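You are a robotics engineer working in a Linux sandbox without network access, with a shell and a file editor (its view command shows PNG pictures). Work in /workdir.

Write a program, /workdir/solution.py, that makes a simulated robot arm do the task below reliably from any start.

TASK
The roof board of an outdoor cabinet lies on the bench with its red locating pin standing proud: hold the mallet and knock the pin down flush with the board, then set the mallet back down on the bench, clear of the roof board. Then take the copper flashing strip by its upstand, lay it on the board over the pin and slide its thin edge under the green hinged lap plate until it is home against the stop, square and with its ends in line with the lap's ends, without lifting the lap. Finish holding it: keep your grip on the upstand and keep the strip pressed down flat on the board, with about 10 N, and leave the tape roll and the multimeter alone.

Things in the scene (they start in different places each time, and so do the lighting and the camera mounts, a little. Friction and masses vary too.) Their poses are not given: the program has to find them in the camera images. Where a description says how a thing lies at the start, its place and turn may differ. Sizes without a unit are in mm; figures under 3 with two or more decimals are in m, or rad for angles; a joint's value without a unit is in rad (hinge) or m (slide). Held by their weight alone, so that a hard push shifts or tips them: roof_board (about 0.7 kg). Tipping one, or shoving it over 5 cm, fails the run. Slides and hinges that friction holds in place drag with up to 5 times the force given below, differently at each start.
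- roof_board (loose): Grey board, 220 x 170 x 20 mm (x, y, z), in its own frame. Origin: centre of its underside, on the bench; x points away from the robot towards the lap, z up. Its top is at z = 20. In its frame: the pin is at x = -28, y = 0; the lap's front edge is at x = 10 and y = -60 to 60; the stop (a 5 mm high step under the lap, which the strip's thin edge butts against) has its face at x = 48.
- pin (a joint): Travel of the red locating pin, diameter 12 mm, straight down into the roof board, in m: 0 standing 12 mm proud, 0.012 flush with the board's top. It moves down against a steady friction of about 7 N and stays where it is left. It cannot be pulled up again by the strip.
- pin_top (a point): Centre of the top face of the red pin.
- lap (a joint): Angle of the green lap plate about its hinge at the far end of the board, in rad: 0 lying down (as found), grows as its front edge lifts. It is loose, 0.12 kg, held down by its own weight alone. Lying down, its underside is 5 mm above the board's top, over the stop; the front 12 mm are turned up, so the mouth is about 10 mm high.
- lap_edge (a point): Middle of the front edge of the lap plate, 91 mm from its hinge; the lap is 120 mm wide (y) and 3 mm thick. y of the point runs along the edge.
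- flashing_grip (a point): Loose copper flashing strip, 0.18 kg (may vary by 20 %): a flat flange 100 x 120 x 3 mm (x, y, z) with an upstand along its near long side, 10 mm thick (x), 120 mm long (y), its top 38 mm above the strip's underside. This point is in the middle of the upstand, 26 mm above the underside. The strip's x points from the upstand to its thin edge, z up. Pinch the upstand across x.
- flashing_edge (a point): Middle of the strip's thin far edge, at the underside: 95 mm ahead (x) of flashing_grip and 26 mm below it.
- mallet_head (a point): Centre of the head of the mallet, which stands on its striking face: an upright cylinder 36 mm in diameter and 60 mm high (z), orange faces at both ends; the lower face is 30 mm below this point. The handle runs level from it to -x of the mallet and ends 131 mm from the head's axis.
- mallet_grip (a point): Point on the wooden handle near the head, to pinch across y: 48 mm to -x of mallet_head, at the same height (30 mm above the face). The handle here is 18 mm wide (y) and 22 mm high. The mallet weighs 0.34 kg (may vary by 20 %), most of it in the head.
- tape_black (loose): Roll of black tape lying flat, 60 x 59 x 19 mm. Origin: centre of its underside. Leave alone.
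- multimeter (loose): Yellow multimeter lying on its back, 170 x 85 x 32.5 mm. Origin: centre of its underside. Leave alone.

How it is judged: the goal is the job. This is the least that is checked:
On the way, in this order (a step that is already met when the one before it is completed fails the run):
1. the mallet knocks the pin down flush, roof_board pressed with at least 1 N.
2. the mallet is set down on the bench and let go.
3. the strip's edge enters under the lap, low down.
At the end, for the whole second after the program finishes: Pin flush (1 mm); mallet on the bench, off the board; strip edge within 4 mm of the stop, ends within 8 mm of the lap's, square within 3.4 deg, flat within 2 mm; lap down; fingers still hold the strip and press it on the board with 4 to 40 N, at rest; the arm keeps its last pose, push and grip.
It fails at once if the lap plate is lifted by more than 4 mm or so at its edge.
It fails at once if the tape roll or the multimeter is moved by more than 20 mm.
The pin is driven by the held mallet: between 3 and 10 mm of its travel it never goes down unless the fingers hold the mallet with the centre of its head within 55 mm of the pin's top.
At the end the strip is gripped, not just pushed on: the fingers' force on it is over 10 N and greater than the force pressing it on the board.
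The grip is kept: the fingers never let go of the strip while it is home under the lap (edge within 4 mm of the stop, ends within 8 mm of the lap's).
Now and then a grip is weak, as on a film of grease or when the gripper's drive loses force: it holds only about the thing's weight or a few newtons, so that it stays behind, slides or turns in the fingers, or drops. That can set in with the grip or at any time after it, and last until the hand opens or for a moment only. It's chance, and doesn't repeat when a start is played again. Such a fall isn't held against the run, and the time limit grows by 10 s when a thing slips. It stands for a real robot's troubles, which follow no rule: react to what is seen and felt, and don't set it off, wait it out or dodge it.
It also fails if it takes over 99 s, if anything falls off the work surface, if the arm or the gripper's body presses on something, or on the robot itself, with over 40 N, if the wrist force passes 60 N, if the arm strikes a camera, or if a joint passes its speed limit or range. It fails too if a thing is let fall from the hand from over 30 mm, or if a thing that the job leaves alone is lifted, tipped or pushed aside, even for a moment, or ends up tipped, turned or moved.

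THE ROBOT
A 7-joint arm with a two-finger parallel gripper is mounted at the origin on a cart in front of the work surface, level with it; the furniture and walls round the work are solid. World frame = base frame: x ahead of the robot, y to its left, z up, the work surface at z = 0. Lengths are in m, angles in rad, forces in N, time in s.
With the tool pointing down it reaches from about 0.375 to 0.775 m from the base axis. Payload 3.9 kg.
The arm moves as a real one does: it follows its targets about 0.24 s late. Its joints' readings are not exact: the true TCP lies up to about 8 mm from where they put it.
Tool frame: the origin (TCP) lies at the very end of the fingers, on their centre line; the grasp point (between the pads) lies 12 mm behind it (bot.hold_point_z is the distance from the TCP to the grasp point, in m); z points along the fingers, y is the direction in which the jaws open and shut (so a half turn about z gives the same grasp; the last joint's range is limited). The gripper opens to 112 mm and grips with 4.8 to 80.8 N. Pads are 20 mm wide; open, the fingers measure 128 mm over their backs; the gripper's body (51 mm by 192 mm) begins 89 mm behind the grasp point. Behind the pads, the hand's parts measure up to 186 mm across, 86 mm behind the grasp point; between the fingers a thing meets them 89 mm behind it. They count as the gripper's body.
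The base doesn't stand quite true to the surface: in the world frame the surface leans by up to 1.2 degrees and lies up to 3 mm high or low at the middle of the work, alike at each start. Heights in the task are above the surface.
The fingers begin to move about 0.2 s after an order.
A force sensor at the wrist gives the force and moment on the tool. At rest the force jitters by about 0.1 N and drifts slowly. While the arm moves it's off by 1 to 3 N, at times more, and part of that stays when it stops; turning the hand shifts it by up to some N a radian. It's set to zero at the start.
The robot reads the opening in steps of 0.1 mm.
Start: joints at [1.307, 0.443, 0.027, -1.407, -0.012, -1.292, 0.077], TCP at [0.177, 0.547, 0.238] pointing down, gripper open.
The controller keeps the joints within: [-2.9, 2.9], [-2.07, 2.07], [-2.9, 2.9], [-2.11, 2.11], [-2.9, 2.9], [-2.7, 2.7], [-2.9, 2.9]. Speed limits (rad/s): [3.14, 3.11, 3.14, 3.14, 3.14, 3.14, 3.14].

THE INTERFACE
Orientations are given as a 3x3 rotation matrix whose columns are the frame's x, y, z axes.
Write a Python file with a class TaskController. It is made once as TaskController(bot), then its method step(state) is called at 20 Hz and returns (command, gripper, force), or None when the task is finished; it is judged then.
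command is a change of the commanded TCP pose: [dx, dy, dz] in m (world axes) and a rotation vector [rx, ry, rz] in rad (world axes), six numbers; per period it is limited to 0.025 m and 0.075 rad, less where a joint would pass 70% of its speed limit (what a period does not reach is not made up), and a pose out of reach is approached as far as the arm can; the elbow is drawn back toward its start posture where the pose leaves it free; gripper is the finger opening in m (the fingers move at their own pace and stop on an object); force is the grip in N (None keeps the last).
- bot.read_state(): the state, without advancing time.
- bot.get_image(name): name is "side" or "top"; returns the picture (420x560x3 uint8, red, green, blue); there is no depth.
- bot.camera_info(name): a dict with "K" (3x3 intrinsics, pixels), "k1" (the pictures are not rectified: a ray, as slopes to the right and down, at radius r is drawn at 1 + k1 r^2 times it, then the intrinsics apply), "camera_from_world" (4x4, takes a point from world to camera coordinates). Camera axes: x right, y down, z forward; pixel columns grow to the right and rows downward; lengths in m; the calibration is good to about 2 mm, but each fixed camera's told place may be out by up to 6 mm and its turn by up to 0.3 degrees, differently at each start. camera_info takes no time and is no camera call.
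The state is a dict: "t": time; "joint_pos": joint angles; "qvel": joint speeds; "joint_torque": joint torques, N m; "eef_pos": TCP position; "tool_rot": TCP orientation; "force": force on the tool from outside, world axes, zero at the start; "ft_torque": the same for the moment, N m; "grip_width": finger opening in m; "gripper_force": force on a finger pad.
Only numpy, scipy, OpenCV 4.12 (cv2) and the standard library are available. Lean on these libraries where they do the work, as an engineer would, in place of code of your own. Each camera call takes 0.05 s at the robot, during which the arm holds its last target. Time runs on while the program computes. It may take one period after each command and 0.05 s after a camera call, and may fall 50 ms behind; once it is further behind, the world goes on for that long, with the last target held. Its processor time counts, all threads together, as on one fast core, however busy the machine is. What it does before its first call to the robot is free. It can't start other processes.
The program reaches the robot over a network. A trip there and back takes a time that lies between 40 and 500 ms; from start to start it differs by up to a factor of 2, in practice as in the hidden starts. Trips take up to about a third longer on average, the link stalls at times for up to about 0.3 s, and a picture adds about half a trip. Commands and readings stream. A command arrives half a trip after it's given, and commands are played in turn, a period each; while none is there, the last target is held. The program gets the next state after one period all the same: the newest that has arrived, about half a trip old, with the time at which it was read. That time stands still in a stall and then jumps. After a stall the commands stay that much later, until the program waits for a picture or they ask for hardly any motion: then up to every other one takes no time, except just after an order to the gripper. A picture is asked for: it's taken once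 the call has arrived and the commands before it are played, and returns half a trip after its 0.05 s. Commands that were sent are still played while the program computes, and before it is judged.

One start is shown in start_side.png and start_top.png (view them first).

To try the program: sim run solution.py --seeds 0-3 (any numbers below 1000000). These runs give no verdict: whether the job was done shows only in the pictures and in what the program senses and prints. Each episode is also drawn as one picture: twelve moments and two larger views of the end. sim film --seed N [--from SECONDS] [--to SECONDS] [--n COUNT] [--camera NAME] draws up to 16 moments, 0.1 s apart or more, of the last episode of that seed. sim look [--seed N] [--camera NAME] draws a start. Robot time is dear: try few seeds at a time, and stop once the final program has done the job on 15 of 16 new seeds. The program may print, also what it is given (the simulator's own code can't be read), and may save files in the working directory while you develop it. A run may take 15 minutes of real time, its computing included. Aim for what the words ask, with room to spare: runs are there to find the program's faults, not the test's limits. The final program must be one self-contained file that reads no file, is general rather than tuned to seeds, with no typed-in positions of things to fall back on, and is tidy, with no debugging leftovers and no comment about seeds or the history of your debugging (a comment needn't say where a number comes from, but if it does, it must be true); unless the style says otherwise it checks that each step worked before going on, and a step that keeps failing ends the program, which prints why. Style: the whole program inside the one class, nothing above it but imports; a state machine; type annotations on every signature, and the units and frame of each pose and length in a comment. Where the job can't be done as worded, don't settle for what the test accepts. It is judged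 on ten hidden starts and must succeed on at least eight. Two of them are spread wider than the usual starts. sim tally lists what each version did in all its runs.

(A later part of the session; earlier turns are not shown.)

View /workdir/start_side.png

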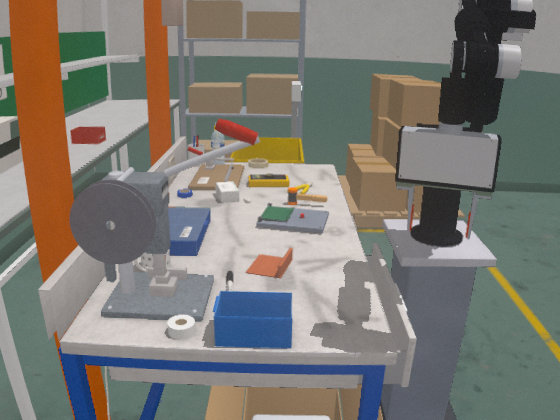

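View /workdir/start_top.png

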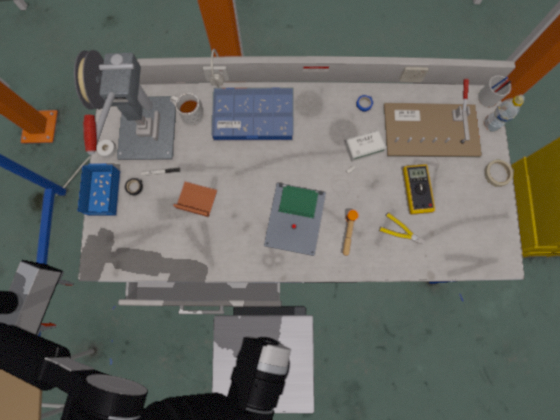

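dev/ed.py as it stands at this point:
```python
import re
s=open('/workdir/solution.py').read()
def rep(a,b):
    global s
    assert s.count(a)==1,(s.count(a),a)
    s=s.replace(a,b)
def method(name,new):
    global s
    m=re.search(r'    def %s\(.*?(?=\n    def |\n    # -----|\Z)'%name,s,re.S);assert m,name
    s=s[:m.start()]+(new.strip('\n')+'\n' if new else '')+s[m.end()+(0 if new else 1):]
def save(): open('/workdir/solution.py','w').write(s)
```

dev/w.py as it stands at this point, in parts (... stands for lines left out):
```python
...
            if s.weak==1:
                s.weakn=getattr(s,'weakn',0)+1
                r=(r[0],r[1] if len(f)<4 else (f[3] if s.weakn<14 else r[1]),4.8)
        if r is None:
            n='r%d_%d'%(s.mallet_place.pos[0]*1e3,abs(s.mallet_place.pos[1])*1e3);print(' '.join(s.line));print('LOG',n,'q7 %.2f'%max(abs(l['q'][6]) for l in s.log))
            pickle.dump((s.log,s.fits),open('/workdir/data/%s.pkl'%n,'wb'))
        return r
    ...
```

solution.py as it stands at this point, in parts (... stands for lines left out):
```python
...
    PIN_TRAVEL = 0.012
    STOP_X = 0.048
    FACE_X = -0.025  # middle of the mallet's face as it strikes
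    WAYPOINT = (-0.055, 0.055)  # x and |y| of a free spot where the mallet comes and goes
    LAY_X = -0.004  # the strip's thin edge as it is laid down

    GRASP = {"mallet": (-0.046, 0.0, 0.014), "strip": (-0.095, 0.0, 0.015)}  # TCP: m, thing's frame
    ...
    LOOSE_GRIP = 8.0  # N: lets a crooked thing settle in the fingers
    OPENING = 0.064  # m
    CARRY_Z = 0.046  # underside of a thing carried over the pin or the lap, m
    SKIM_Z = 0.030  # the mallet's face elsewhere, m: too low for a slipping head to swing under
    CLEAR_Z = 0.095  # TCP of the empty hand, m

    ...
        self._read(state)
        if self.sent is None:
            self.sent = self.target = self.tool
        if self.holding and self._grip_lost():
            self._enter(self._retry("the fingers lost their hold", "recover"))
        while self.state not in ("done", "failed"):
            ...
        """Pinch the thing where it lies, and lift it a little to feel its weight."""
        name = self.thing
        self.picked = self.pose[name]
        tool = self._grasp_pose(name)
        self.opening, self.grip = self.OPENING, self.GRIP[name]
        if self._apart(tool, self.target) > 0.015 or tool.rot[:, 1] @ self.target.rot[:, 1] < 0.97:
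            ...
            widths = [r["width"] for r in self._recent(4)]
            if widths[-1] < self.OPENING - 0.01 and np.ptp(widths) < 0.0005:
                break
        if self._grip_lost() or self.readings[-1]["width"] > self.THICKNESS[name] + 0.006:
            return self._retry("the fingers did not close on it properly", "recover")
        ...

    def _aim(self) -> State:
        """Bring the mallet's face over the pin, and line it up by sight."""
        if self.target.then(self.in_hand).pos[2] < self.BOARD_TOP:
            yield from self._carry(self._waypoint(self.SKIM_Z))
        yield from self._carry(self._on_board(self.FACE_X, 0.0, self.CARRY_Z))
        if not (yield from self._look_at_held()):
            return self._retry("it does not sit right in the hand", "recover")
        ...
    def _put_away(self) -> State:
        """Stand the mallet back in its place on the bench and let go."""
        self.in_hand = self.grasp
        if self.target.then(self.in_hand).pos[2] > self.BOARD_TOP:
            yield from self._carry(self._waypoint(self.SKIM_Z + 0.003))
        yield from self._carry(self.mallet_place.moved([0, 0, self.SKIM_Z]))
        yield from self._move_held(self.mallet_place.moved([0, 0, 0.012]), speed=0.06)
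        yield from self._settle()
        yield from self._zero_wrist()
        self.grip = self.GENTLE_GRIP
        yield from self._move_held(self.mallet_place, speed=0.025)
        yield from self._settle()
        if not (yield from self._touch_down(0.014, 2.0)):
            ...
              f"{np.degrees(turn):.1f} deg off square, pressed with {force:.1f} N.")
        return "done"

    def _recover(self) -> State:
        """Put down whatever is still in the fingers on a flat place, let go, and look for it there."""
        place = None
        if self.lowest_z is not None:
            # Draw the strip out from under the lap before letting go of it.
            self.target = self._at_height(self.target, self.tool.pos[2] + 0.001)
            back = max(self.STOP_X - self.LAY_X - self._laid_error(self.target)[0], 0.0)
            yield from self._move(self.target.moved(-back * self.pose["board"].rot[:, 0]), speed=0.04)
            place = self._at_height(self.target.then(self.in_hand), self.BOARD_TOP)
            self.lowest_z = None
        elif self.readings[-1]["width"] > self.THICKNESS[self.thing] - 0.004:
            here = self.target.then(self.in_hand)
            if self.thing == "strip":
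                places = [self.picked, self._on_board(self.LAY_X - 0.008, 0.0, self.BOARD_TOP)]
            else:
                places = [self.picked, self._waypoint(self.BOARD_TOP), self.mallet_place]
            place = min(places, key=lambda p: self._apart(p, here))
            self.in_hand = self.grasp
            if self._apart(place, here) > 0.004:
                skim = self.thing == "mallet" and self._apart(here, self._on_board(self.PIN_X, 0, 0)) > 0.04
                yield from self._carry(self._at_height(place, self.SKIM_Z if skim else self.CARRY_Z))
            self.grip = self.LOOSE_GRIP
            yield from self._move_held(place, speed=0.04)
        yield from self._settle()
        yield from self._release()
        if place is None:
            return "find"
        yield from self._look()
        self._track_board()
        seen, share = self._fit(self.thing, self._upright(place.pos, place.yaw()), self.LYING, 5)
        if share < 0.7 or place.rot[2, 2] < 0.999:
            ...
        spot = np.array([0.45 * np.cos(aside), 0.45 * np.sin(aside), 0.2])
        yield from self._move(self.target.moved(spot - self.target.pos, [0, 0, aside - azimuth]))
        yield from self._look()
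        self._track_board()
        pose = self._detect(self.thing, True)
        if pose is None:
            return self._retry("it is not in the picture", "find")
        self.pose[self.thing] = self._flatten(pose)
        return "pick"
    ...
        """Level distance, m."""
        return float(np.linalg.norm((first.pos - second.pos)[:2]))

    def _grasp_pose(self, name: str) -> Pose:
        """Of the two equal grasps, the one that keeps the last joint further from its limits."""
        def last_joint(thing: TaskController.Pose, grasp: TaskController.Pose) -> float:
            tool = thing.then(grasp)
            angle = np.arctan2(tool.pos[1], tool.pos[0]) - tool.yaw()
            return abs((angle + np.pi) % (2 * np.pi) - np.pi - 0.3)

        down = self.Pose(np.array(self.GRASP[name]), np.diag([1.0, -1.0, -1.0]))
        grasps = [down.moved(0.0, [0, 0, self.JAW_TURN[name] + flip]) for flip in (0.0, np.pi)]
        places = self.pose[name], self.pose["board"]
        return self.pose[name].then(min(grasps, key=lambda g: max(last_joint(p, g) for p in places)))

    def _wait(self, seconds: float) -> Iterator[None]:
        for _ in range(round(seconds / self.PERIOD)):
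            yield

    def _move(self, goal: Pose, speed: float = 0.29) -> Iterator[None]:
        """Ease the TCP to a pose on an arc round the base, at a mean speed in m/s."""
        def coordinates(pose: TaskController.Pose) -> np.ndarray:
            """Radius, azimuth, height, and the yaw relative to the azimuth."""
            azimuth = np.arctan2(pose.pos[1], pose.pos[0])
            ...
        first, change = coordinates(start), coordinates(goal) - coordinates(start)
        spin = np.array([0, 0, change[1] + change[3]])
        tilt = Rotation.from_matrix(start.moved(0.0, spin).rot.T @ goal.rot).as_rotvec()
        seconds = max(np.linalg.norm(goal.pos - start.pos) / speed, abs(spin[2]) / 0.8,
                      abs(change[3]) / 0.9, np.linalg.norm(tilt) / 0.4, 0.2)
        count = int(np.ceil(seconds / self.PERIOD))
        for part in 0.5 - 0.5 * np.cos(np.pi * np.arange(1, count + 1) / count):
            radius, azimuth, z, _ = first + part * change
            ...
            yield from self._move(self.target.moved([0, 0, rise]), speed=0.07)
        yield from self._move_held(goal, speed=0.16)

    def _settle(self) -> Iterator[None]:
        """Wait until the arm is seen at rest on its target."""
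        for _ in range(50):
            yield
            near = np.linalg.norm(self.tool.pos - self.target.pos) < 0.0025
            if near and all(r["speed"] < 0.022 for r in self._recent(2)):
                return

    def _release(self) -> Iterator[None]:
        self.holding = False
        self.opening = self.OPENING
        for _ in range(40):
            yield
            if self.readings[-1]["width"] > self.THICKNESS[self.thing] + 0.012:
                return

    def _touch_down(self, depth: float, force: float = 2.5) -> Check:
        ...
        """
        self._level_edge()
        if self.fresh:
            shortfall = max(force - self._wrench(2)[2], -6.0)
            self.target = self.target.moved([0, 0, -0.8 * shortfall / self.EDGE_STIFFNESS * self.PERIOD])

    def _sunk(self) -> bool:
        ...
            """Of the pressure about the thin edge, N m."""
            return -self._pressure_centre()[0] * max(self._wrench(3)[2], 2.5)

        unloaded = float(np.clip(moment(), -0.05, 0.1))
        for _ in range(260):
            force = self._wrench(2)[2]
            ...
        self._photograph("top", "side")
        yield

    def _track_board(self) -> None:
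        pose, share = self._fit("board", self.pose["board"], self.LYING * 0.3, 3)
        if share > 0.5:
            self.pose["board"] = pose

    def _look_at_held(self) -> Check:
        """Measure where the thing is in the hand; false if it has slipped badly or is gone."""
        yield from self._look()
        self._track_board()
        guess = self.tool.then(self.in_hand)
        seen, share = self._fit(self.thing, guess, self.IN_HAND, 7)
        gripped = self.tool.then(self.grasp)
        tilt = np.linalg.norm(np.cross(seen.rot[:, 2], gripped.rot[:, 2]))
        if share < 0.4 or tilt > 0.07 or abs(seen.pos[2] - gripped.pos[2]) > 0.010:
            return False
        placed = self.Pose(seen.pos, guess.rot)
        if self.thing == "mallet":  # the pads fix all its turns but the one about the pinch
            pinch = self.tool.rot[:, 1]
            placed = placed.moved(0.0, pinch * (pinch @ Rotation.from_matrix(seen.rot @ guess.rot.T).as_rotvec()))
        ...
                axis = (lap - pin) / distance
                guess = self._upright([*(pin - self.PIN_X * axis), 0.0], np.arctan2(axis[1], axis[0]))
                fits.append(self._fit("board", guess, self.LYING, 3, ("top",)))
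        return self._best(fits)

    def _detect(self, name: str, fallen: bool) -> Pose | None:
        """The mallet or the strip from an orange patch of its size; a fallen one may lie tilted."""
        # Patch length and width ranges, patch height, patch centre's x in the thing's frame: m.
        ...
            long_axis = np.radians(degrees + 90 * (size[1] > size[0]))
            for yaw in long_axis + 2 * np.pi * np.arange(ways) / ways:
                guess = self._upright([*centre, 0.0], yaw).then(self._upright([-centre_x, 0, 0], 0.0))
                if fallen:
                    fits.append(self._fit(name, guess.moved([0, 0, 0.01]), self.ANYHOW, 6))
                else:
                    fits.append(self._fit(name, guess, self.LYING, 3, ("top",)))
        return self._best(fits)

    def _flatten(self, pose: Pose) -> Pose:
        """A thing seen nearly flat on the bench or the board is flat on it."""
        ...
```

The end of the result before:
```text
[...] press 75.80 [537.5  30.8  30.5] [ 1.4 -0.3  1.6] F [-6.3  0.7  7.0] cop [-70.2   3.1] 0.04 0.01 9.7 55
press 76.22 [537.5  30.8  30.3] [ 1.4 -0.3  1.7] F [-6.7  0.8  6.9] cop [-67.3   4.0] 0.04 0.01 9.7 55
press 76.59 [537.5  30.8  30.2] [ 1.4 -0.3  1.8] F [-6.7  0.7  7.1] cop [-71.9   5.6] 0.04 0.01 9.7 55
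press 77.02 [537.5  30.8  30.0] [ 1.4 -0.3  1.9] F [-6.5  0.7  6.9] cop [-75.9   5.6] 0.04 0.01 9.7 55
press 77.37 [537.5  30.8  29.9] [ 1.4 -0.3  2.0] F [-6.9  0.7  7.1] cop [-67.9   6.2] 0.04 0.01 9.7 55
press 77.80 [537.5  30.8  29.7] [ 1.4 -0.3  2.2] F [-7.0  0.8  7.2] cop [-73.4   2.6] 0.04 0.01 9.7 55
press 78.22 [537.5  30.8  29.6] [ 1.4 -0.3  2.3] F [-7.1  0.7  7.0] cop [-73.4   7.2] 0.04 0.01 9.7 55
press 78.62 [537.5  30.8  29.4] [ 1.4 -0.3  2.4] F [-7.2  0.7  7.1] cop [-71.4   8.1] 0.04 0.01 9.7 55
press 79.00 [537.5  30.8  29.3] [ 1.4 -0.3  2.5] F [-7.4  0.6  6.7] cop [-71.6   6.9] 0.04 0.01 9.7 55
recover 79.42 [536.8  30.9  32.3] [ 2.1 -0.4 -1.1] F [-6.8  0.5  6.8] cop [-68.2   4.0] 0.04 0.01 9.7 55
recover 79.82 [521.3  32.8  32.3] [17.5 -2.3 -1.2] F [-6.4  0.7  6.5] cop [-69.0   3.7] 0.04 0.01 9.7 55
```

View /workdir/pics/part_1_0.png

View /workdir/pics/part_2_1.png

View /workdir/pics/z.png

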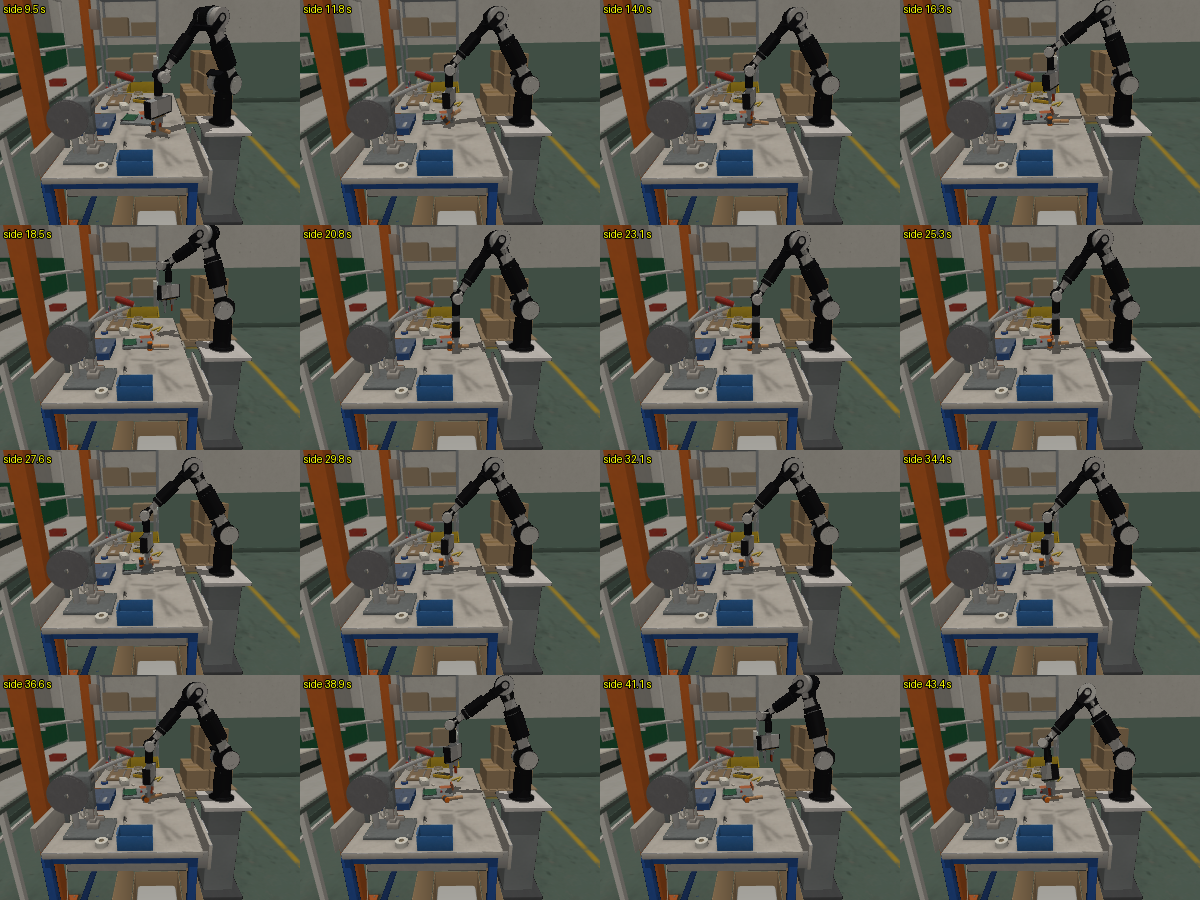

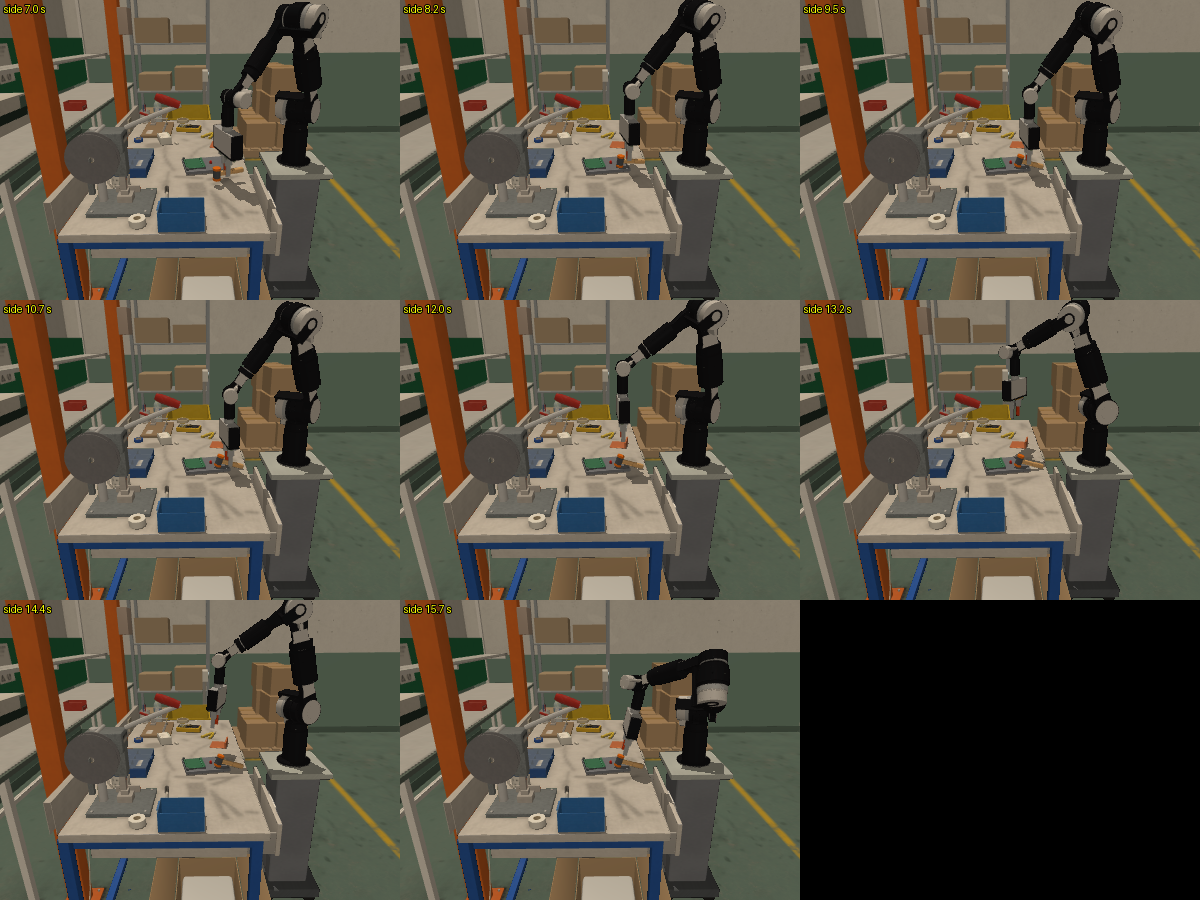

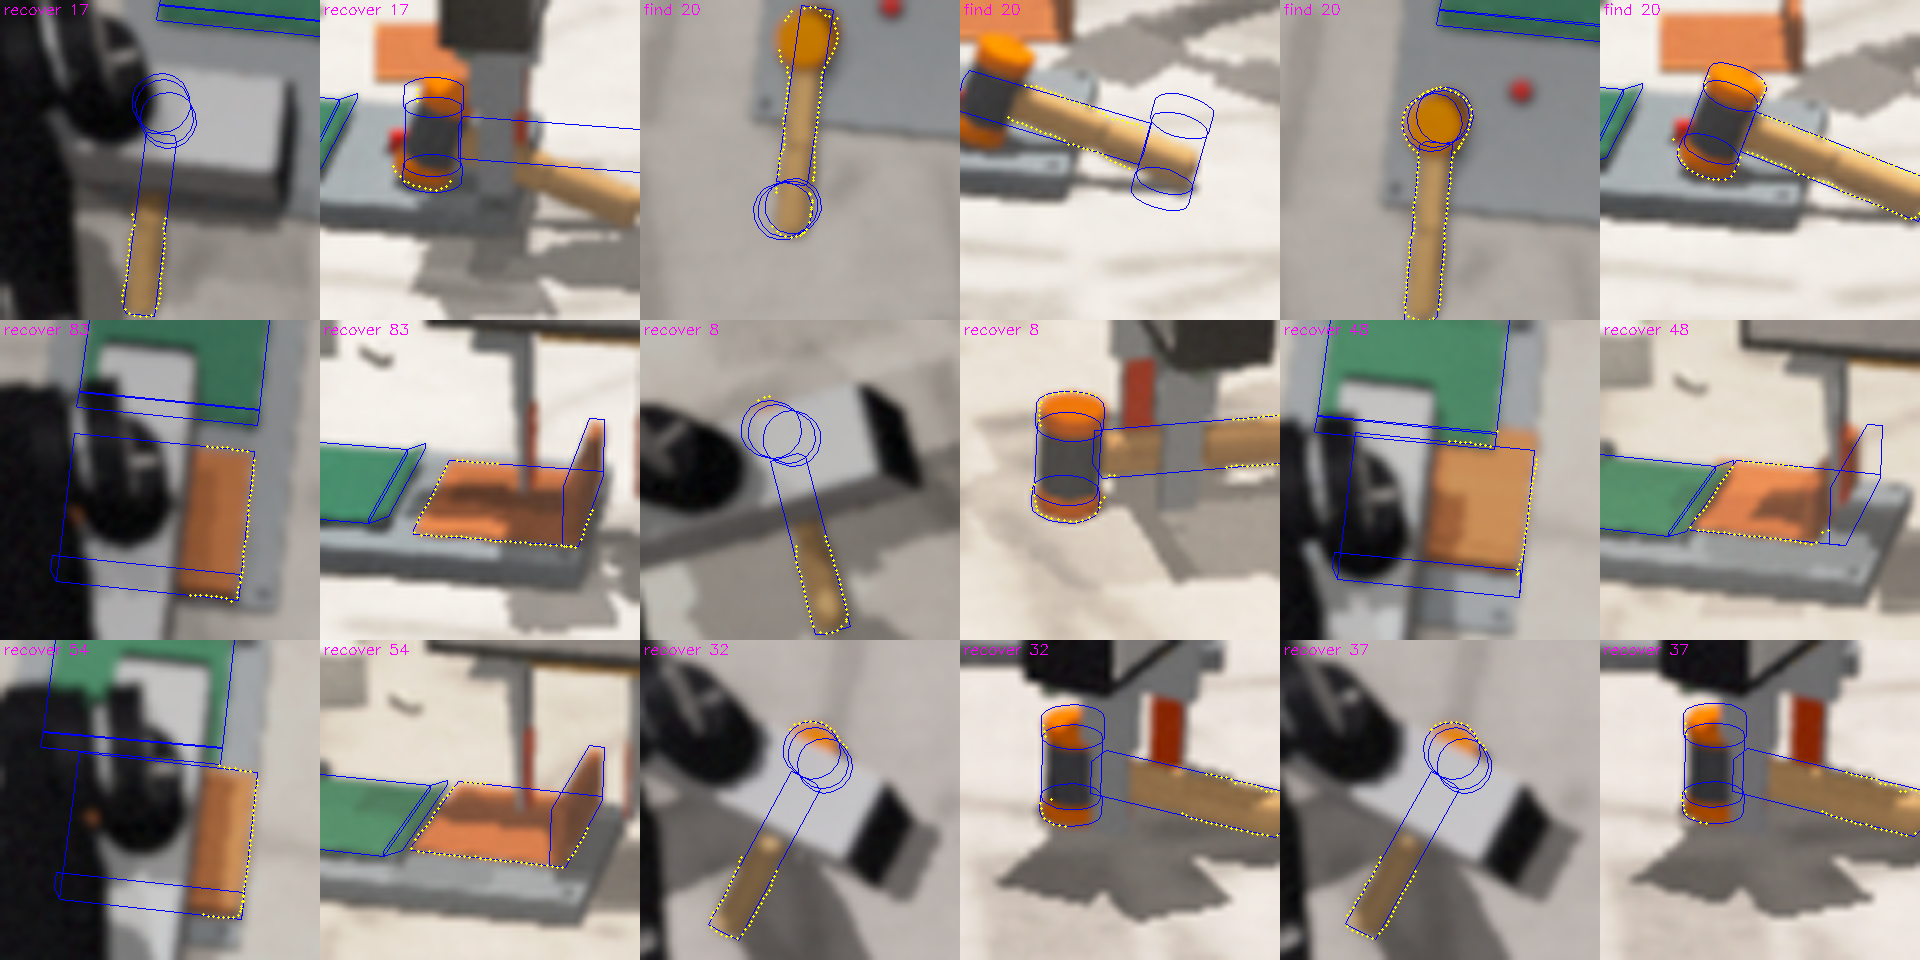

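```bash
cd /workdir; python3 - <<'E'
import sys;sys.path.insert(0,'dev')
from ed import *
rep("SKIM_Z = 0.030  # the mallet's face elsewhere, m: too low for a slipping head to swing under","SKIM_Z = 0.018  # the mallet's face over the bench, m: too low for a slipping head to swing under")
rep('''    WAYPOINT = (-0.055, 0.055)  # x and |y| of a free spot where the mallet comes and goes
''','''    BESIDE = (-0.040, 0.130)  # x and |y| where the mallet is raised to cross on to the board
    PARKING = (-0.062, 0.040)  # x and |y| of a spot on the board clear of the pin and the lap
    BOARD_HALF = (0.110, 0.085)
    LAP_TOP = 0.034
''')
rep('''        if self.target.then(self.in_hand).pos[2] < self.BOARD_TOP:
            yield from self._carry(self._waypoint(self.SKIM_Z))
''','''        if self._on_mallet_side(self.target.then(self.in_hand)) > self.BESIDE[1]:
            yield from self._carry(self._mallet_spot(self.BESIDE, self.SKIM_Z))
''')
rep('''        if self.target.then(self.in_hand).pos[2] > self.BOARD_TOP:
            yield from self._carry(self._waypoint(self.SKIM_Z + 0.003))
        yield from self._carry(self.mallet_place.moved([0, 0, self.SKIM_Z]))
        yield from self._move_held(self.mallet_place.moved([0, 0, 0.012]), speed=0.06)
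''','''        if self._on_mallet_side(self.target.then(self.in_hand)) < self.BESIDE[1] - 0.02:
            yield from self._carry(self._mallet_spot(self.BESIDE, self.CARRY_Z))
            yield from self._move_held(self._mallet_spot(self.BESIDE, self.SKIM_Z), speed=0.08)
        yield from self._carry(self.mallet_place.moved([0, 0, self.SKIM_Z]))
''')
rep("self._move_held(self.mallet_place, speed=0.025)","self._move_held(self.mallet_place, speed=0.03)")
method('_waypoint','''
    def _on_mallet_side(self, pose: Pose) -> float:
        """Distance (m) from the board's centre line towards the side where the mallet belongs."""
        ys = self.pose["board"].inverse().apply([pose.pos, self.mallet_place.pos])[:, 1]
        return float(ys[0] * np.sign(ys[1]))

    def _mallet_spot(self, spot: tuple[float, float], z: float) -> Pose:
        """Of two mirrored spots (x, |y| and z: m, board frame), the one on the mallet's side."""
        return max((self._on_board(spot[0], side * spot[1], z) for side in (-1, 1)), key=self._on_mallet_side)

    def _ground(self, points: np.ndarray) -> np.ndarray:
        """Height (m) of the bench, the board or the lap at or close beside each point."""
        x, y, _ = self.pose["board"].inverse().apply(points).T
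        board = (np.abs(x) < self.BOARD_HALF[0] + 0.012) & (np.abs(y) < self.BOARD_HALF[1] + 0.012)
        return np.where(board & (x > 0.0), self.LAP_TOP, self.BOARD_TOP * board)
''')
method('_grasp_pose','''
    def _grasp_pose(self, name: str) -> Pose:
        """The TCP for a pinch that is as upright as the thing allows and clear of the ground.

        Of the two equal grasps, it takes the one that keeps the last joint further from its limits.
        """
        def last_joint(tool: TaskController.Pose) -> float:
            angle = np.arctan2(tool.pos[1], tool.pos[0]) - tool.yaw()
            return abs((angle + np.pi) % (2 * np.pi) - np.pi - 0.3)

        down = self.Pose(np.array(self.GRASP[name]), np.diag([1.0, -1.0, -1.0]))
        grasps = [down.moved(0.0, [0, 0, self.JAW_TURN[name] + flip]) for flip in (0.0, np.pi)]
        places = self.pose[name], self.pose["board"]
        tool = self.pose[name].then(min(grasps, key=lambda g: max(last_joint(p.then(g)) for p in places)))
        lean = np.arctan2(tool.rot[2, 0], -tool.rot[2, 2])
        tool = tool.swung(tool.apply([0, 0, -0.014]), -lean * tool.rot[:, 1])
        tips = tool.apply(self._box((-0.01, 0.01), self.OPENING / 2 + 0.008, (0.0,)))
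        return tool.moved([0, 0, max((self._ground(tips) + 0.010 - tips[:, 2]).max(), 0.0)])
''')
rep('''        seconds = max(np.linalg.norm(goal.pos - start.pos) / speed, abs(spin[2]) / 0.8,
                      abs(change[3]) / 0.9, np.linalg.norm(tilt) / 0.4, 0.2)
''','''        length = np.linalg.norm(change[:3] * [1.0, first[0] + max(change[0], 0.0), 1.0])
        seconds = max(length / speed, abs(spin[2]) / 0.8, abs(change[3]) / 0.8, np.linalg.norm(tilt) / 0.4, 0.2)
''')
rep("speed: float = 0.29","speed: float = 0.3")
method('_settle','''
    def _settle(self) -> Iterator[None]:
        """Wait until the arm is seen at rest on its target.

        Motion that the robot's limits cut short is not made up, so if the arm rests elsewhere,
        touching nothing, the next command is counted from where it really is.
        """
        for count in range(80):
            yield
            still = all(r["speed"] < 0.022 for r in self._recent(2))
            if still and np.linalg.norm(self.tool.pos - self.target.pos) < 0.0025:
                return
            if count == 45 and still and self._wrench(2)[2] < 4.5:
                self.sent = self.bench.then(self.tool)
''')
method('_recover','''
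    def _recover(self) -> State:
        """Put down whatever is still in the fingers on a flat place, let go, and look for it there."""
        if self.lowest_z is not None:
            # Draw the strip out from under the lap before letting go of it.
            self.target = self._at_height(self.target, self.tool.pos[2] + 0.001)
            back = max(self.STOP_X - self.LAY_X - self._laid_error(self.target)[0], 0.0)
            yield from self._move(self.target.moved(-back * self.pose["board"].rot[:, 0]), speed=0.04)
            yield from self._settle()
            place = self._at_height(self.target.then(self.in_hand), self.BOARD_TOP)
            self.lowest_z = None
        else:
            place = yield from self._put_down()
        yield from self._release()
        if place is None or place.rot[2, 2] < 0.999:
            return "find"
        yield from self._look()
        self._track_board()
        seen, share = self._fit(self.thing, self._upright(place.pos, place.yaw()), self.LYING, 5)
        if share < 0.8 or self._apart(seen, place) > 0.018:
            return "find"
        self.pose[self.thing] = seen
        return "pick"
''')
rep('''    def _release(''','''    def _put_down(self) -> Generator[None, None, Pose | None]:
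        """Lower a badly held thing on to the nearest flat place; None if it has dropped.

        The grip is eased, so that a thing which has slid or turned gives way when it lands.
        """
        if self._empty():
            return None
        here = self.target.then(self.in_hand)
        if self.thing == "strip":
            places = [self._on_board(self.LAY_X - 0.008, 0.0, self.BOARD_TOP)]
        else:
            places = [self._mallet_spot(self.PARKING, self.BOARD_TOP), self._mallet_spot(self.BESIDE, 0.0)]
        place = min([self.picked] + places, key=lambda p: self._apart(p, here))
        self.grip = float(np.clip(self.readings[-1]["pad"], self.LOOSE_GRIP, self.GRIP[self.thing] / 3))
        if self._apart(place, here) > 0.004:
            skim = self._apart(here, self.pose["board"]) > 0.12 and self.thing == "mallet"
            yield from self._carry(self._at_height(place, max(here.pos[2], self.SKIM_Z if skim else self.CARRY_Z)))
        for height in (0.012, 0.0):
            if self.target.then(self.in_hand).pos[2] > place.pos[2] + height + 0.003:
                yield from self._settle()
                if self._empty():
                    return None
                if height == 0.0:
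                    self.grip = self.LOOSE_GRIP
                yield from self._move_held(place.moved([0, 0, height]), speed=0.04)
        yield from self._settle()
        return place

    def _release(''')
method('_grip_lost','''
    def _empty(self) -> bool:
        return self.readings[-1]["width"] < self.THICKNESS[self.thing] - 0.004

    def _grip_lost(self) -> bool:
        return self._empty() or all(r["pad"] < 0.96 * self.grip for r in self._recent(2))
''')
method('_track_board','''
    def _track_board(self) -> None:
        """Follow the loose board: first as if barely moved, then as if shoved."""
        for spread, search in ((0.3 * self.LYING, 3), (2 * self.LYING, 10)):
            pose, share = self._fit("board", self.pose["board"], spread, search)
            if share > 0.75:
                self.pose["board"] = pose
                return
''')
rep("tilt > 0.07","tilt > 0.095")
rep('if self.thing == "mallet":  # the pads','if self.thing == "mallet" and share > 0.85:  # the pads')
rep('''            shortfall = max(force - self._wrench(2)[2], -6.0)
''','''            felt = self._wrench(2)[2]
            shortfall = max(np.clip(felt, force, force + 4.0) - felt, -4.0)
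''')
rep('''        unloaded = float(''','''        self.lowest_z = self.tool.pos[2] - 0.005
        unloaded = float(''')
rep('''        return self._best(fits)

    def _flatten''','''        if fallen:
            fits = [(p, share) for p, share in fits if share > 0.75 and p.rot[2, 2] > 0.87 and p.pos[2] > -0.005]
        return self._best(fits)

    def _flatten''')
rep('"it is not in the picture", "find"','"it is hidden, or lies so that it cannot be gripped", "find"')
save()
w=open('dev/w.py').read()
w=w.replace("        if r is None:\n            n=","        if 'mallet' in s.pose and len(s.log)%10==0 and FAULT: pickle.dump((s.log,[]),open('/workdir/data/t%d.pkl'%(s.mallet_place.pos[0]*1e3),'wb'))\n        if r is None:\n            n=")
w+='''    def _retry(s,why,st):
        print('  pad',[round(r['pad'],1) for r in s._recent(4)],'w',[round(r['width']*1e3,1) for r in s._recent(4)],'Fz %.1f'%s._wrench(4)[2]);return super()._retry(why,st)
'''
open('dev/w.py','w').write(w)
E
python3 - <<'E'
import sys,pickle,numpy as np,glob
sys.path.insert(0,'/workdir');sys.dont_write_bytecode=True
from solution import TaskController as T
c=T(None);c.pose['board']=c._upright([.5,0,0],0)
for n,turn in(('mallet',[0,-.33,0]),('mallet',[0,0,0]),('strip',[.15,0,0]),('strip',[0,.15,0])):
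    c.pose[n]=c.identity.moved([.5,.3,.02],turn);g=c._grasp_pose(n);print(n,g.pos.round(3),g.rot[:,2].round(3))
E
cat > dev/fault.json <<'E'
[[474,151,"aim","mallet",0.7],[417,287,"aim","mallet",2.3,0.0195],[468,195,"aim","mallet",1.9],[508,188,"put_away","mallet",0.7,0.0195],
[410,308,"lay","strip",1.4,0.012],[502,362,"press","strip",3.0],[576,292,"lay","strip",2.0,0.012],[469,395,"lay","strip",2.2]]
E
sim run dev/w.py --seeds 0-7 | grep -v "drawn\|printed\|  red \|touch after\|blow"
```

```text
mallet [0.447 0.3   0.018] [ 0.  0. -1.]
mallet [0.454 0.3   0.034] [ 0.  0. -1.]
strip [0.405 0.296 0.035] [-0. -0. -1.]
strip [0.408 0.3   0.049] [-0.149  0.    -0.989]
seed 0: ran (37.41 s, 0.21 s of it while the program computed)
  peaks (forces smoothed over 0.04 s; joint_speed as a share of its limit): {'wrist_N': 4.3, 'joint_speed': 0.31}
      INJECT ['aim', 'mallet', 0.7] 9.8
      pad [78.7, 78.7, 5.2, 5.3] w [17.6, 17.6, 18.0, 18.0] Fz -3.6
    10.2 s, aim (mallet): the fingers lost their hold; next: recover
      15.2 recover mallet [-1.8 -5.9 -0. ] [-0.  -0.  -1.5] 0.98
      pad [76.5, 76.6, 76.5, 76.5] w [17.7, 17.7, 17.7, 17.7] Fz -1.0
    17.4 s, pick (mallet): the fingers did not close on it properly; next: recover
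      19.3 recover mallet [-1.2 -3.3 -0. ] [-0.  -0.   0.8] 1.00
      pad [76.6, 76.4, 76.4, 76.4] w [17.7, 17.7, 17.7, 17.7] Fz -0.1
    21.4 s, pick (mallet): the fingers did not close on it properly; next: recover
      23.3 recover mallet [-1.4 -4.  -0. ] [-0.  -0.   0.6] 1.00
      pad [76.0, 75.9, 75.9, 75.9] w [17.8, 17.8, 17.8, 17.8] Fz 0.1
    25.6 s, pick (mallet): the fingers did not close on it properly; next: recover
      27.7 recover mallet [-1.5 -4.2 -0. ] [-0.  -0.   0.4] 0.99
      pad [76.2, 76.2, 76.2, 76.1] w [17.8, 17.8, 17.8, 17.8] Fz 0.0
    29.9 s, pick (mallet): the fingers did not close on it properly; next: recover
      31.8 recover mallet [-1.6 -4.6 -0. ] [-0.  -0.  -0.1] 0.97
      pad [76.2, 76.0, 75.9, 75.9] w [17.8, 17.8, 17.8, 17.8] Fz -0.3
    33.9 s, pick (mallet): the fingers did not close on it properly; next: recover
      35.8 recover mallet [-1.7 -4.3 -0. ] [-0.  -0.   0.1] 0.97
    Stopped in recover (mallet): 'pick' was tried 6 times.
    pick@1 aim@9 recover@10 pick@15 recover@17 pick@19 recover@21 pick@23 recover@26 pick@28 recover@30 pick@32 recover@34 pick@36
    LOG r473_150 q7 1.13
seed 1: ran (26.07 s, 0.37 s of it while the program computed)
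  peaks (forces smoothed over 0.04 s; joint_speed as a share of its limit): {'wrist_N': 7.59, 'joint_speed': 0.31}
      INJECT ['aim', 'mallet', 2.3, 0.0195] 8.5
      9.5 aim mallet [2.5 5.3 0.6] [-0.7  0.1 -0.4] 0.00
      pad [79.8, 79.8, 79.8, 1.1] w [17.6, 17.6, 17.6, 19.5] Fz -2.1
    9.5 s, aim (mallet): it does not sit right in the hand; next: recover
      14.0 find mallet [23.9  0.8 -7.7] [-10.9  -7.4  -2.6] 0.43
      14.0 find mallet [-20.2 -15.2 -16.4] [-11.5 -10.   -2.2] 0.38
      pad [0.0, 0.0, 0.0, 0.0] w [64.0, 64.0, 64.0, 64.0] Fz 0.8
    14.0 s, find (mallet): it is hidden, or lies so that it cannot be gripped; next: find
      16.5 find mallet [  4.2 -33.3 -21.9] [-15.8  -0.3 -10. ] 0.40
      16.5 find mallet [  6.7 -16.5 -24.4] [-16.7  -0.2 -10. ] 0.35
      16.5 find mallet [ 13.1 -18.9  -5.1] [-16.2 -15.6 -10.6] 0.38
      16.5 find mallet [-5.5  8.  -9.9] [ 6.8 -1.2  2. ] 0.35
      pad [0.0, 0.0, 0.0, 0.0] w [64.0, 64.0, 64.0, 64.0] Fz -0.0
    16.5 s, find (mallet): it is hidden, or lies so that it cannot be gripped; next: find
      19.1 find mallet [ 8.  -8.6 -4.2] [-17.6 -14.5  -1.6] 0.44
      19.1 find mallet [-14.2 -13.7 -16.3] [-12.4 -10.5  -1.9] 0.39
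      pad [0.0, 0.0, 0.0, 0.0] w [64.0, 64.0, 64.0, 64.0] Fz 0.3
    19.1 s, find (mallet): it is hidden, or lies so that it cannot be gripped; next: find
      21.4 find mallet [22.4  3.1 -8.9] [-12.5  -6.8   1.3] 0.26
      21.4 find mallet [ -7.5 -13.7  -9.9] [-11.5  -5.6   1.6] 0.27
      pad [0.0, 0.0, 0.0, 0.0] w [64.0, 64.0, 64.0, 64.0] Fz -0.5
    21.4 s, find (mallet): it is hidden, or lies so that it cannot be gripped; next: find
      22.9 find mallet [12.3 -5.3 -5.4] [-15.  -11.7  -1.6] 0.45
      22.9 find mallet [-20.  -16.7 -16.9] [-12.3 -10.8  -1.7] 0.38
      pad [0.0, 0.0, 0.0, 0.0] w [64.0, 64.0, 64.0, 64.0] Fz -0.9
    22.9 s, find (mallet): it is hidden, or lies so that it cannot be gripped; next: find
      24.6 find mallet [ 7.9 -8.6 -5.1] [-17.8 -14.2  -1.5] 0.40
      24.6 find mallet [-13.6 -13.8 -16.7] [-12.4 -10.8  -1.6] 0.38
      pad [0.0, 0.0, 0.0, 0.0] w [64.0, 64.0, 64.0, 64.0] Fz -1.4
    24.6 s, find (mallet): it is hidden, or lies so that it cannot be gripped; next: find
    Stopped in find (mallet): 'find' was tried 6 times.
    pick@1 aim@6 recover@9 find@12 find@14 find@17 find@19 find@21 find@23 find@25
    LOG r417_287 q7 0.23
seed 2: ran (67.66 s, 0.21 s of it while the program computed)
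  peaks (forces smoothed over 0.04 s; joint_speed as a share of its limit): {'wrist_N': 40.66, 'joint_speed': 0.24}
      INJECT ['aim', 'mallet', 1.9] 9.5
      pad [79.8, 79.8, 4.9, 4.7] w [17.6, 17.6, 17.9, 18.1] Fz -1.0
    10.0 s, aim (mallet): the fingers lost their hold; next: recover
      14.8 recover mallet [ 8.6 -2.9  0. ] [ 0.   0.  -1.1] 0.91
      19.6 aim mallet [-1.   2.9  0.4] [-0.6  0.6 -0.3] 0.55
      32.2 knock mallet [-0.2 -3.7 -1.4] [-0.3  1.4  0.2] 0.93
      pad [59.9, 59.9, 25.3, 9.0] w [9.7, 9.7, 9.9, 10.0] Fz 5.0
    42.6 s, pick (strip): the fingers lost their hold; next: recover
      44.5 recover strip [ 3.6 -2.7 -0. ] [-0.  -0.  -0.7] 1.00
      50.7 lay strip [ 5.1 -7.  -2.7] [ 0.6 -0.7 -0.3] 1.00
      59.7 insert strip [-0.9  3.1 -0. ] [-0.  -0.4 -0.6] 1.00
         err [ 9.8 -2.5  0.6] F [-2.   0.4  8.2] cop [-0.2 10.6] tilt [-0.9  0.1]
      66.0 press strip [ 0.1 -0.3 -0. ] [-0.  -0.2 -0.2] 1.00
         err [-0.9 -0.3  0.2] F [-11.2   2.2  10. ] cop [-20.8   6.9] tilt [-0.7  0.2]
    Done: -0.9 mm from the stop, -0.3 mm off line, 0.2 deg off square, pressed with 9.8 N.
    pick@1 aim@8 recover@10 pick@15 aim@18 knock@20 put_away@32 pick@37 recover@43 pick@44 lay@48 insert@56 press@62 done@66
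    LOG r468_195 q7 1.81
seed 3: ran (55.35 s, 0.24 s of it while the program computed)
  peaks (forces smoothed over 0.04 s; joint_speed as a share of its limit): {'wrist_N': 20.53, 'joint_speed': 0.28}
      pad [76.3, 76.2, 76.3, 76.3] w [17.9, 17.9, 17.9, 17.9] Fz 0.3
    8.9 s, pick (mallet): the fingers did not close on it properly; next: recover
      11.3 recover mallet [ -4.  -10.1  -0. ] [-0.  -0.   0.4] 0.91
      pad [73.3, 73.6, 73.6, 73.6] w [18.6, 18.5, 18.5, 18.5] Fz 0.2
    13.6 s, pick (mallet): the fingers did not close on it properly; next: recover
      15.9 recover mallet [-4.2 -8.9 -0. ] [-0.  -0.   1.1] 0.98
      23.9 aim board [ 0.9 -1.3  0. ] [-0.   0.   0.2] 0.93
      23.9 aim mallet [-10.6  -4.   -0.5] [0.6 5.2 0.5] 0.94
      34.0 knock mallet [-0.5 -5.4 -2.4] [0.6 0.7 0.1] 1.00
      pad [80.0, 80.0, 80.0, 80.0] w [17.6, 17.6, 17.6, 17.6] Fz 0.1
    34.0 s, knock (mallet): it has turned in the hand; next: recover
      39.8 recover mallet [ 1.3 -5.7  0. ] [ 0.   0.  -0.6] 1.00
      pad [75.4, 75.4, 75.4, 75.4] w [18.1, 18.1, 18.1, 18.1] Fz -2.4
    42.4 s, pick (mallet): the fingers did not close on it properly; next: recover
      44.7 recover mallet [ 0.8 -7.5  0. ] [0.  0.  1.3] 1.00
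      pad [72.4, 72.3, 72.3, 72.3] w [18.7, 18.7, 18.7, 18.7] Fz -0.3
    47.0 s, pick (mallet): the fingers did not close on it properly; next: recover
      49.2 recover mallet [ 1.2 -5.9 -0. ] [0. 0. 3.] 0.99
      pad [74.7, 75.3, 75.3, 75.3] w [18.3, 18.1, 18.1, 18.1] Fz -1.4
    51.5 s, pick (mallet): the fingers did not close on it properly; next: recover
      53.6 recover mallet [ 2. -6. -0.] [ 0.  -0.   1.9] 1.00
    Stopped in recover (mallet): 'pick' was tried 6 times.
    pick@1 recover@9 pick@11 recover@14 pick@16 aim@20 knock@25 recover@34 pick@40 recover@42 pick@45 recover@47 pick@49 recover@52 pick@54
    LOG r508_188 q7 0.89
seed 4: ran (74.31 s, 0.3 s of it while the program computed)
  peaks (forces smoothed over 0.04 s; joint_speed as a share of its limit): {'wrist_N': 20.21, 'joint_speed': 0.22}
      11.4 aim mallet [-1.2 -2.9 -1.7] [-0.2  1.1  0.5] 0.90
      22.6 knock mallet [-0.4 -3.3 -1.2] [-0.2 -0.1  0.4] 0.93
      INJECT ['lay', 'strip', 1.4, 0.012] 41.9
      pad [60.0, 60.0, 4.8, 4.8] w [9.7, 9.7, 9.9, 9.9] Fz -2.1
    42.5 s, lay (strip): the fingers lost their hold; next: recover
      47.6 find strip [  7.4 -11.5   1.5] [-3.2  0.6 -0.4] 0.45
      47.6 find strip [-3.7 -0.   9.1] [ 0.1 -0.9  0.1] 0.66
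      47.6 find strip [ 6.   5.6 15.8] [-4.2  0.7 -1. ] 0.74
      47.6 find strip [-3.1 -0.2  9.8] [ 0.3 -0.  -0.5] 0.95
      47.6 find strip [-0.1 -0.  -0. ] [ 0. -0. -0.] 0.95
      55.4 lay strip [-1.8 -5.2 -2.4] [-0.3 -0.   0.5] 0.96
      63.4 insert strip [-2.2  2.5 -0. ] [-0.  -0.3 -0.4] 1.00
         err [11.7 -2.   0.6] F [-1.6  0.2  7.4] cop [ 0.4 19.3] tilt [-0.9  0. ]
      72.5 press strip [ 0.2  0.4 -0. ] [-0.  -0.2  0.1] 1.00
         err [-1.6 -0.6 -0.1] F [-6.1  1.4  9.3] cop [-7.2 17.8] tilt [-0.2  0. ]
    Done: -1.6 mm from the stop, -0.6 mm off line, -0.1 deg off square, pressed with 9.3 N.
    pick@1 aim@7 knock@13 put_away@23 pick@30 lay@41 recover@43 find@45 pick@48 lay@53 insert@59 press@66 done@73
    LOG r410_308 q7 1.84
seed 5: ran (95.99 s, 0.2 s of it while the program computed)
  peaks (forces smoothed over 0.04 s; joint_speed as a share of its limit): {'wrist_N': 24.23, 'joint_speed': 0.36}
      15.0 aim mallet [ 2.3 -6.9 -1.4] [0.1 0.7 0.2] 0.97
      25.3 knock mallet [-0.1  2.   0.4] [-0.5  0.2 -0.4] 0.99
      46.4 lay strip [-4.2  1.  -3.5] [ 0.3  1.1 -0.4] 0.99
      53.8 insert strip [ 0.1 -0.5 -0. ] [-0.  -0.3 -0. ] 1.00
         err [11.4 -1.4 -0.1] F [-1.9 -0.   7.5] cop [ 12.  -27.9] tilt [-0.9 -0.1]
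      INJECT ['press', 'strip', 3.0] 58.9
      pad [60.3, 60.3, 4.8, 4.8] w [9.7, 9.7, 10.3, 10.3] Fz 12.2
    59.3 s, press (strip): the fingers lost their hold; next: recover
      64.4 recover strip [-0.1 -0.5 -0. ] [-0.  -0.  -0.6] 1.00
      77.1 lay strip [-4.6 -1.2 -2.7] [-0.   0.7 -0.7] 1.00
      84.8 insert strip [ 0.3  0.5 -0. ] [-0.  -0.4 -0.3] 1.00
         err [ 8.6 -0.5  0.2] F [-1.8  0.4  7.8] cop [0.1 0. ] tilt [-0.9  0. ]
      94.3 press strip [ 0.2  0.1 -0. ] [-0.  -0.2  0. ] 1.00
         err [-2.2 -0.2 -0.2] F [-7.5 -1.1  8.6] cop [-3.5 14.4] tilt [-0.5 -0. ]
    Done: -2.2 mm from the stop, -0.2 mm off line, -0.2 deg off square, pressed with 8.7 N.
    pick@1 aim@11 knock@16 put_away@25 pick@31 lay@42 insert@50 press@56 recover@59 pick@64 lay@75 insert@81 press@87 done@94
    LOG r502_362 q7 1.63
seed 6: stopped at 109.01 s: out of time (109.01 s, 0.33 s of it while the program computed)
  peaks (forces smoothed over 0.04 s; joint_speed as a share of its limit): {'wrist_N': 30.66, 'joint_speed': 0.37}
      14.6 aim mallet [ 2.8 -9.1 -2.2] [0.8 0.2 0.9] 0.97
      26.4 knock mallet [-0.3  2.1  0.6] [ 0.2  0.5 -0.1] 1.00
      INJECT ['lay', 'strip', 2.0, 0.012] 47.1
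      pad [59.9, 59.9, 4.8, 4.8] w [9.7, 9.7, 9.9, 9.9] Fz -2.4
    47.7 s, lay (strip): the fingers lost their hold; next: recover
      52.7 find strip [ 3.9 -9.   7.8] [ 9.1  2.4 -3. ] 0.30
      52.7 find strip [-5.7 -0.6 13.3] [-0.5 -9.  -1.9] 0.60
      52.7 find strip [-0.2  3.1 28.8] [ -5.4 -12.7  -2.6] 0.76
      52.7 find strip [-4.8 -2.  34.5] [ -0.9 -14.9  -0.2] 1.00
      60.7 lay strip [-1.4  4.6  0.4] [ 0.3  0.6 -0.2] 0.96
      pad [60.0, 60.0, 44.9, 19.7] w [9.7, 9.7, 9.7, 9.9] Fz 1.9
    64.0 s, lay (strip): the fingers lost their hold; next: recover
      66.3 recover strip [-0.6 -4.6 -0. ] [-0.  -0.  -0.6] 1.00
      pad [60.0, 60.0, 12.5, 8.8] w [9.7, 9.7, 9.9, 10.0] Fz 1.4
    68.8 s, pick (strip): the fingers did not close on it properly; next: recover
      71.1 recover strip [-2.9 -1.1 -0. ] [-0.  -0.  -0.7] 1.00
      76.3 lay strip [-3.5 -1.7 -2. ] [-0.1  0.3 -0.5] 0.96
      84.8 insert strip [-0.5  0.9 -0. ] [-0.  -0.3 -0.4] 1.00
         err [ 6.  -1.6  0.3] F [-2.8 -0.8 14.5] cop [-19.8  11. ] tilt [-0.9  0. ]
      103.3 press strip [-0.  -0.8 -0. ] [-0.  -0.   0.4] 1.00
         err [-1.1  0.9 -0.6] F [-2.6  1.3 16.7] cop [-80.3  11. ] tilt [ 0.1 -0. ]
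      pad [60.0, 60.0, 60.0, 60.0] w [9.7, 9.7, 9.7, 9.7] Fz 23.0
    103.4 s, press (strip): the pressure does not hold; next: press
seed 7: ran (32.92 s, 0.22 s of it while the program computed)
  peaks (forces smoothed over 0.04 s; joint_speed as a share of its limit): {'wrist_N': 2.98, 'joint_speed': 0.17}
      pad [75.6, 75.5, 75.5, 75.5] w [18.0, 18.0, 18.0, 18.0] Fz -0.0
    7.7 s, pick (mallet): the fingers did not close on it properly; next: recover
      9.9 recover mallet [ 1.3 -5.6  0. ] [ 0.  -0.  -0.4] 0.92
      pad [76.0, 76.0, 76.0, 76.0] w [17.9, 17.9, 17.9, 17.9] Fz -0.6
    11.9 s, pick (mallet): the fingers did not close on it properly; next: recover
      14.0 recover mallet [ 0.3 -4.6  0. ] [-0.   0.   0.9] 0.90
      pad [75.4, 75.4, 75.4, 75.4] w [18.0, 18.0, 18.0, 18.0] Fz 0.0
    16.2 s, pick (mallet): the fingers did not close on it properly; next: recover
      18.3 recover mallet [ 0.1 -4.3  0. ] [-0.   0.   1.3] 0.91
      pad [75.9, 75.6, 75.6, 75.6] w [18.0, 18.0, 18.0, 18.0] Fz -0.1
    20.4 s, pick (mallet): the fingers did not close on it properly; next: recover
      22.5 recover mallet [ 0.8 -5.5  0. ] [-0.   0.   0.9] 0.95
      pad [74.9, 74.9, 74.9, 74.9] w [18.1, 18.1, 18.1, 18.1] Fz -0.2
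    24.7 s, pick (mallet): the fingers did not close on it properly; next: recover
      26.9 recover mallet [ 0.4 -4.4  0. ] [-0.   0.   1.4] 0.92
      pad [75.5, 75.1, 75.2, 75.2] w [18.1, 18.1, 18.1, 18.1] Fz -0.0
    29.2 s, pick (mallet): the fingers did not close on it properly; next: recover
      31.2 recover mallet [ 0.8 -5.3  0. ] [-0.   0.   0.9] 0.93
    Stopped in recover (mallet): 'pick' was tried 6 times.
    pick@1 recover@8 pick@10 recover@12 pick@14 recover@16 pick@18 recover@20 pick@23 recover@25 pick@27 recover@29 pick@31
    LOG r469_395 q7 0.75
8 run
```

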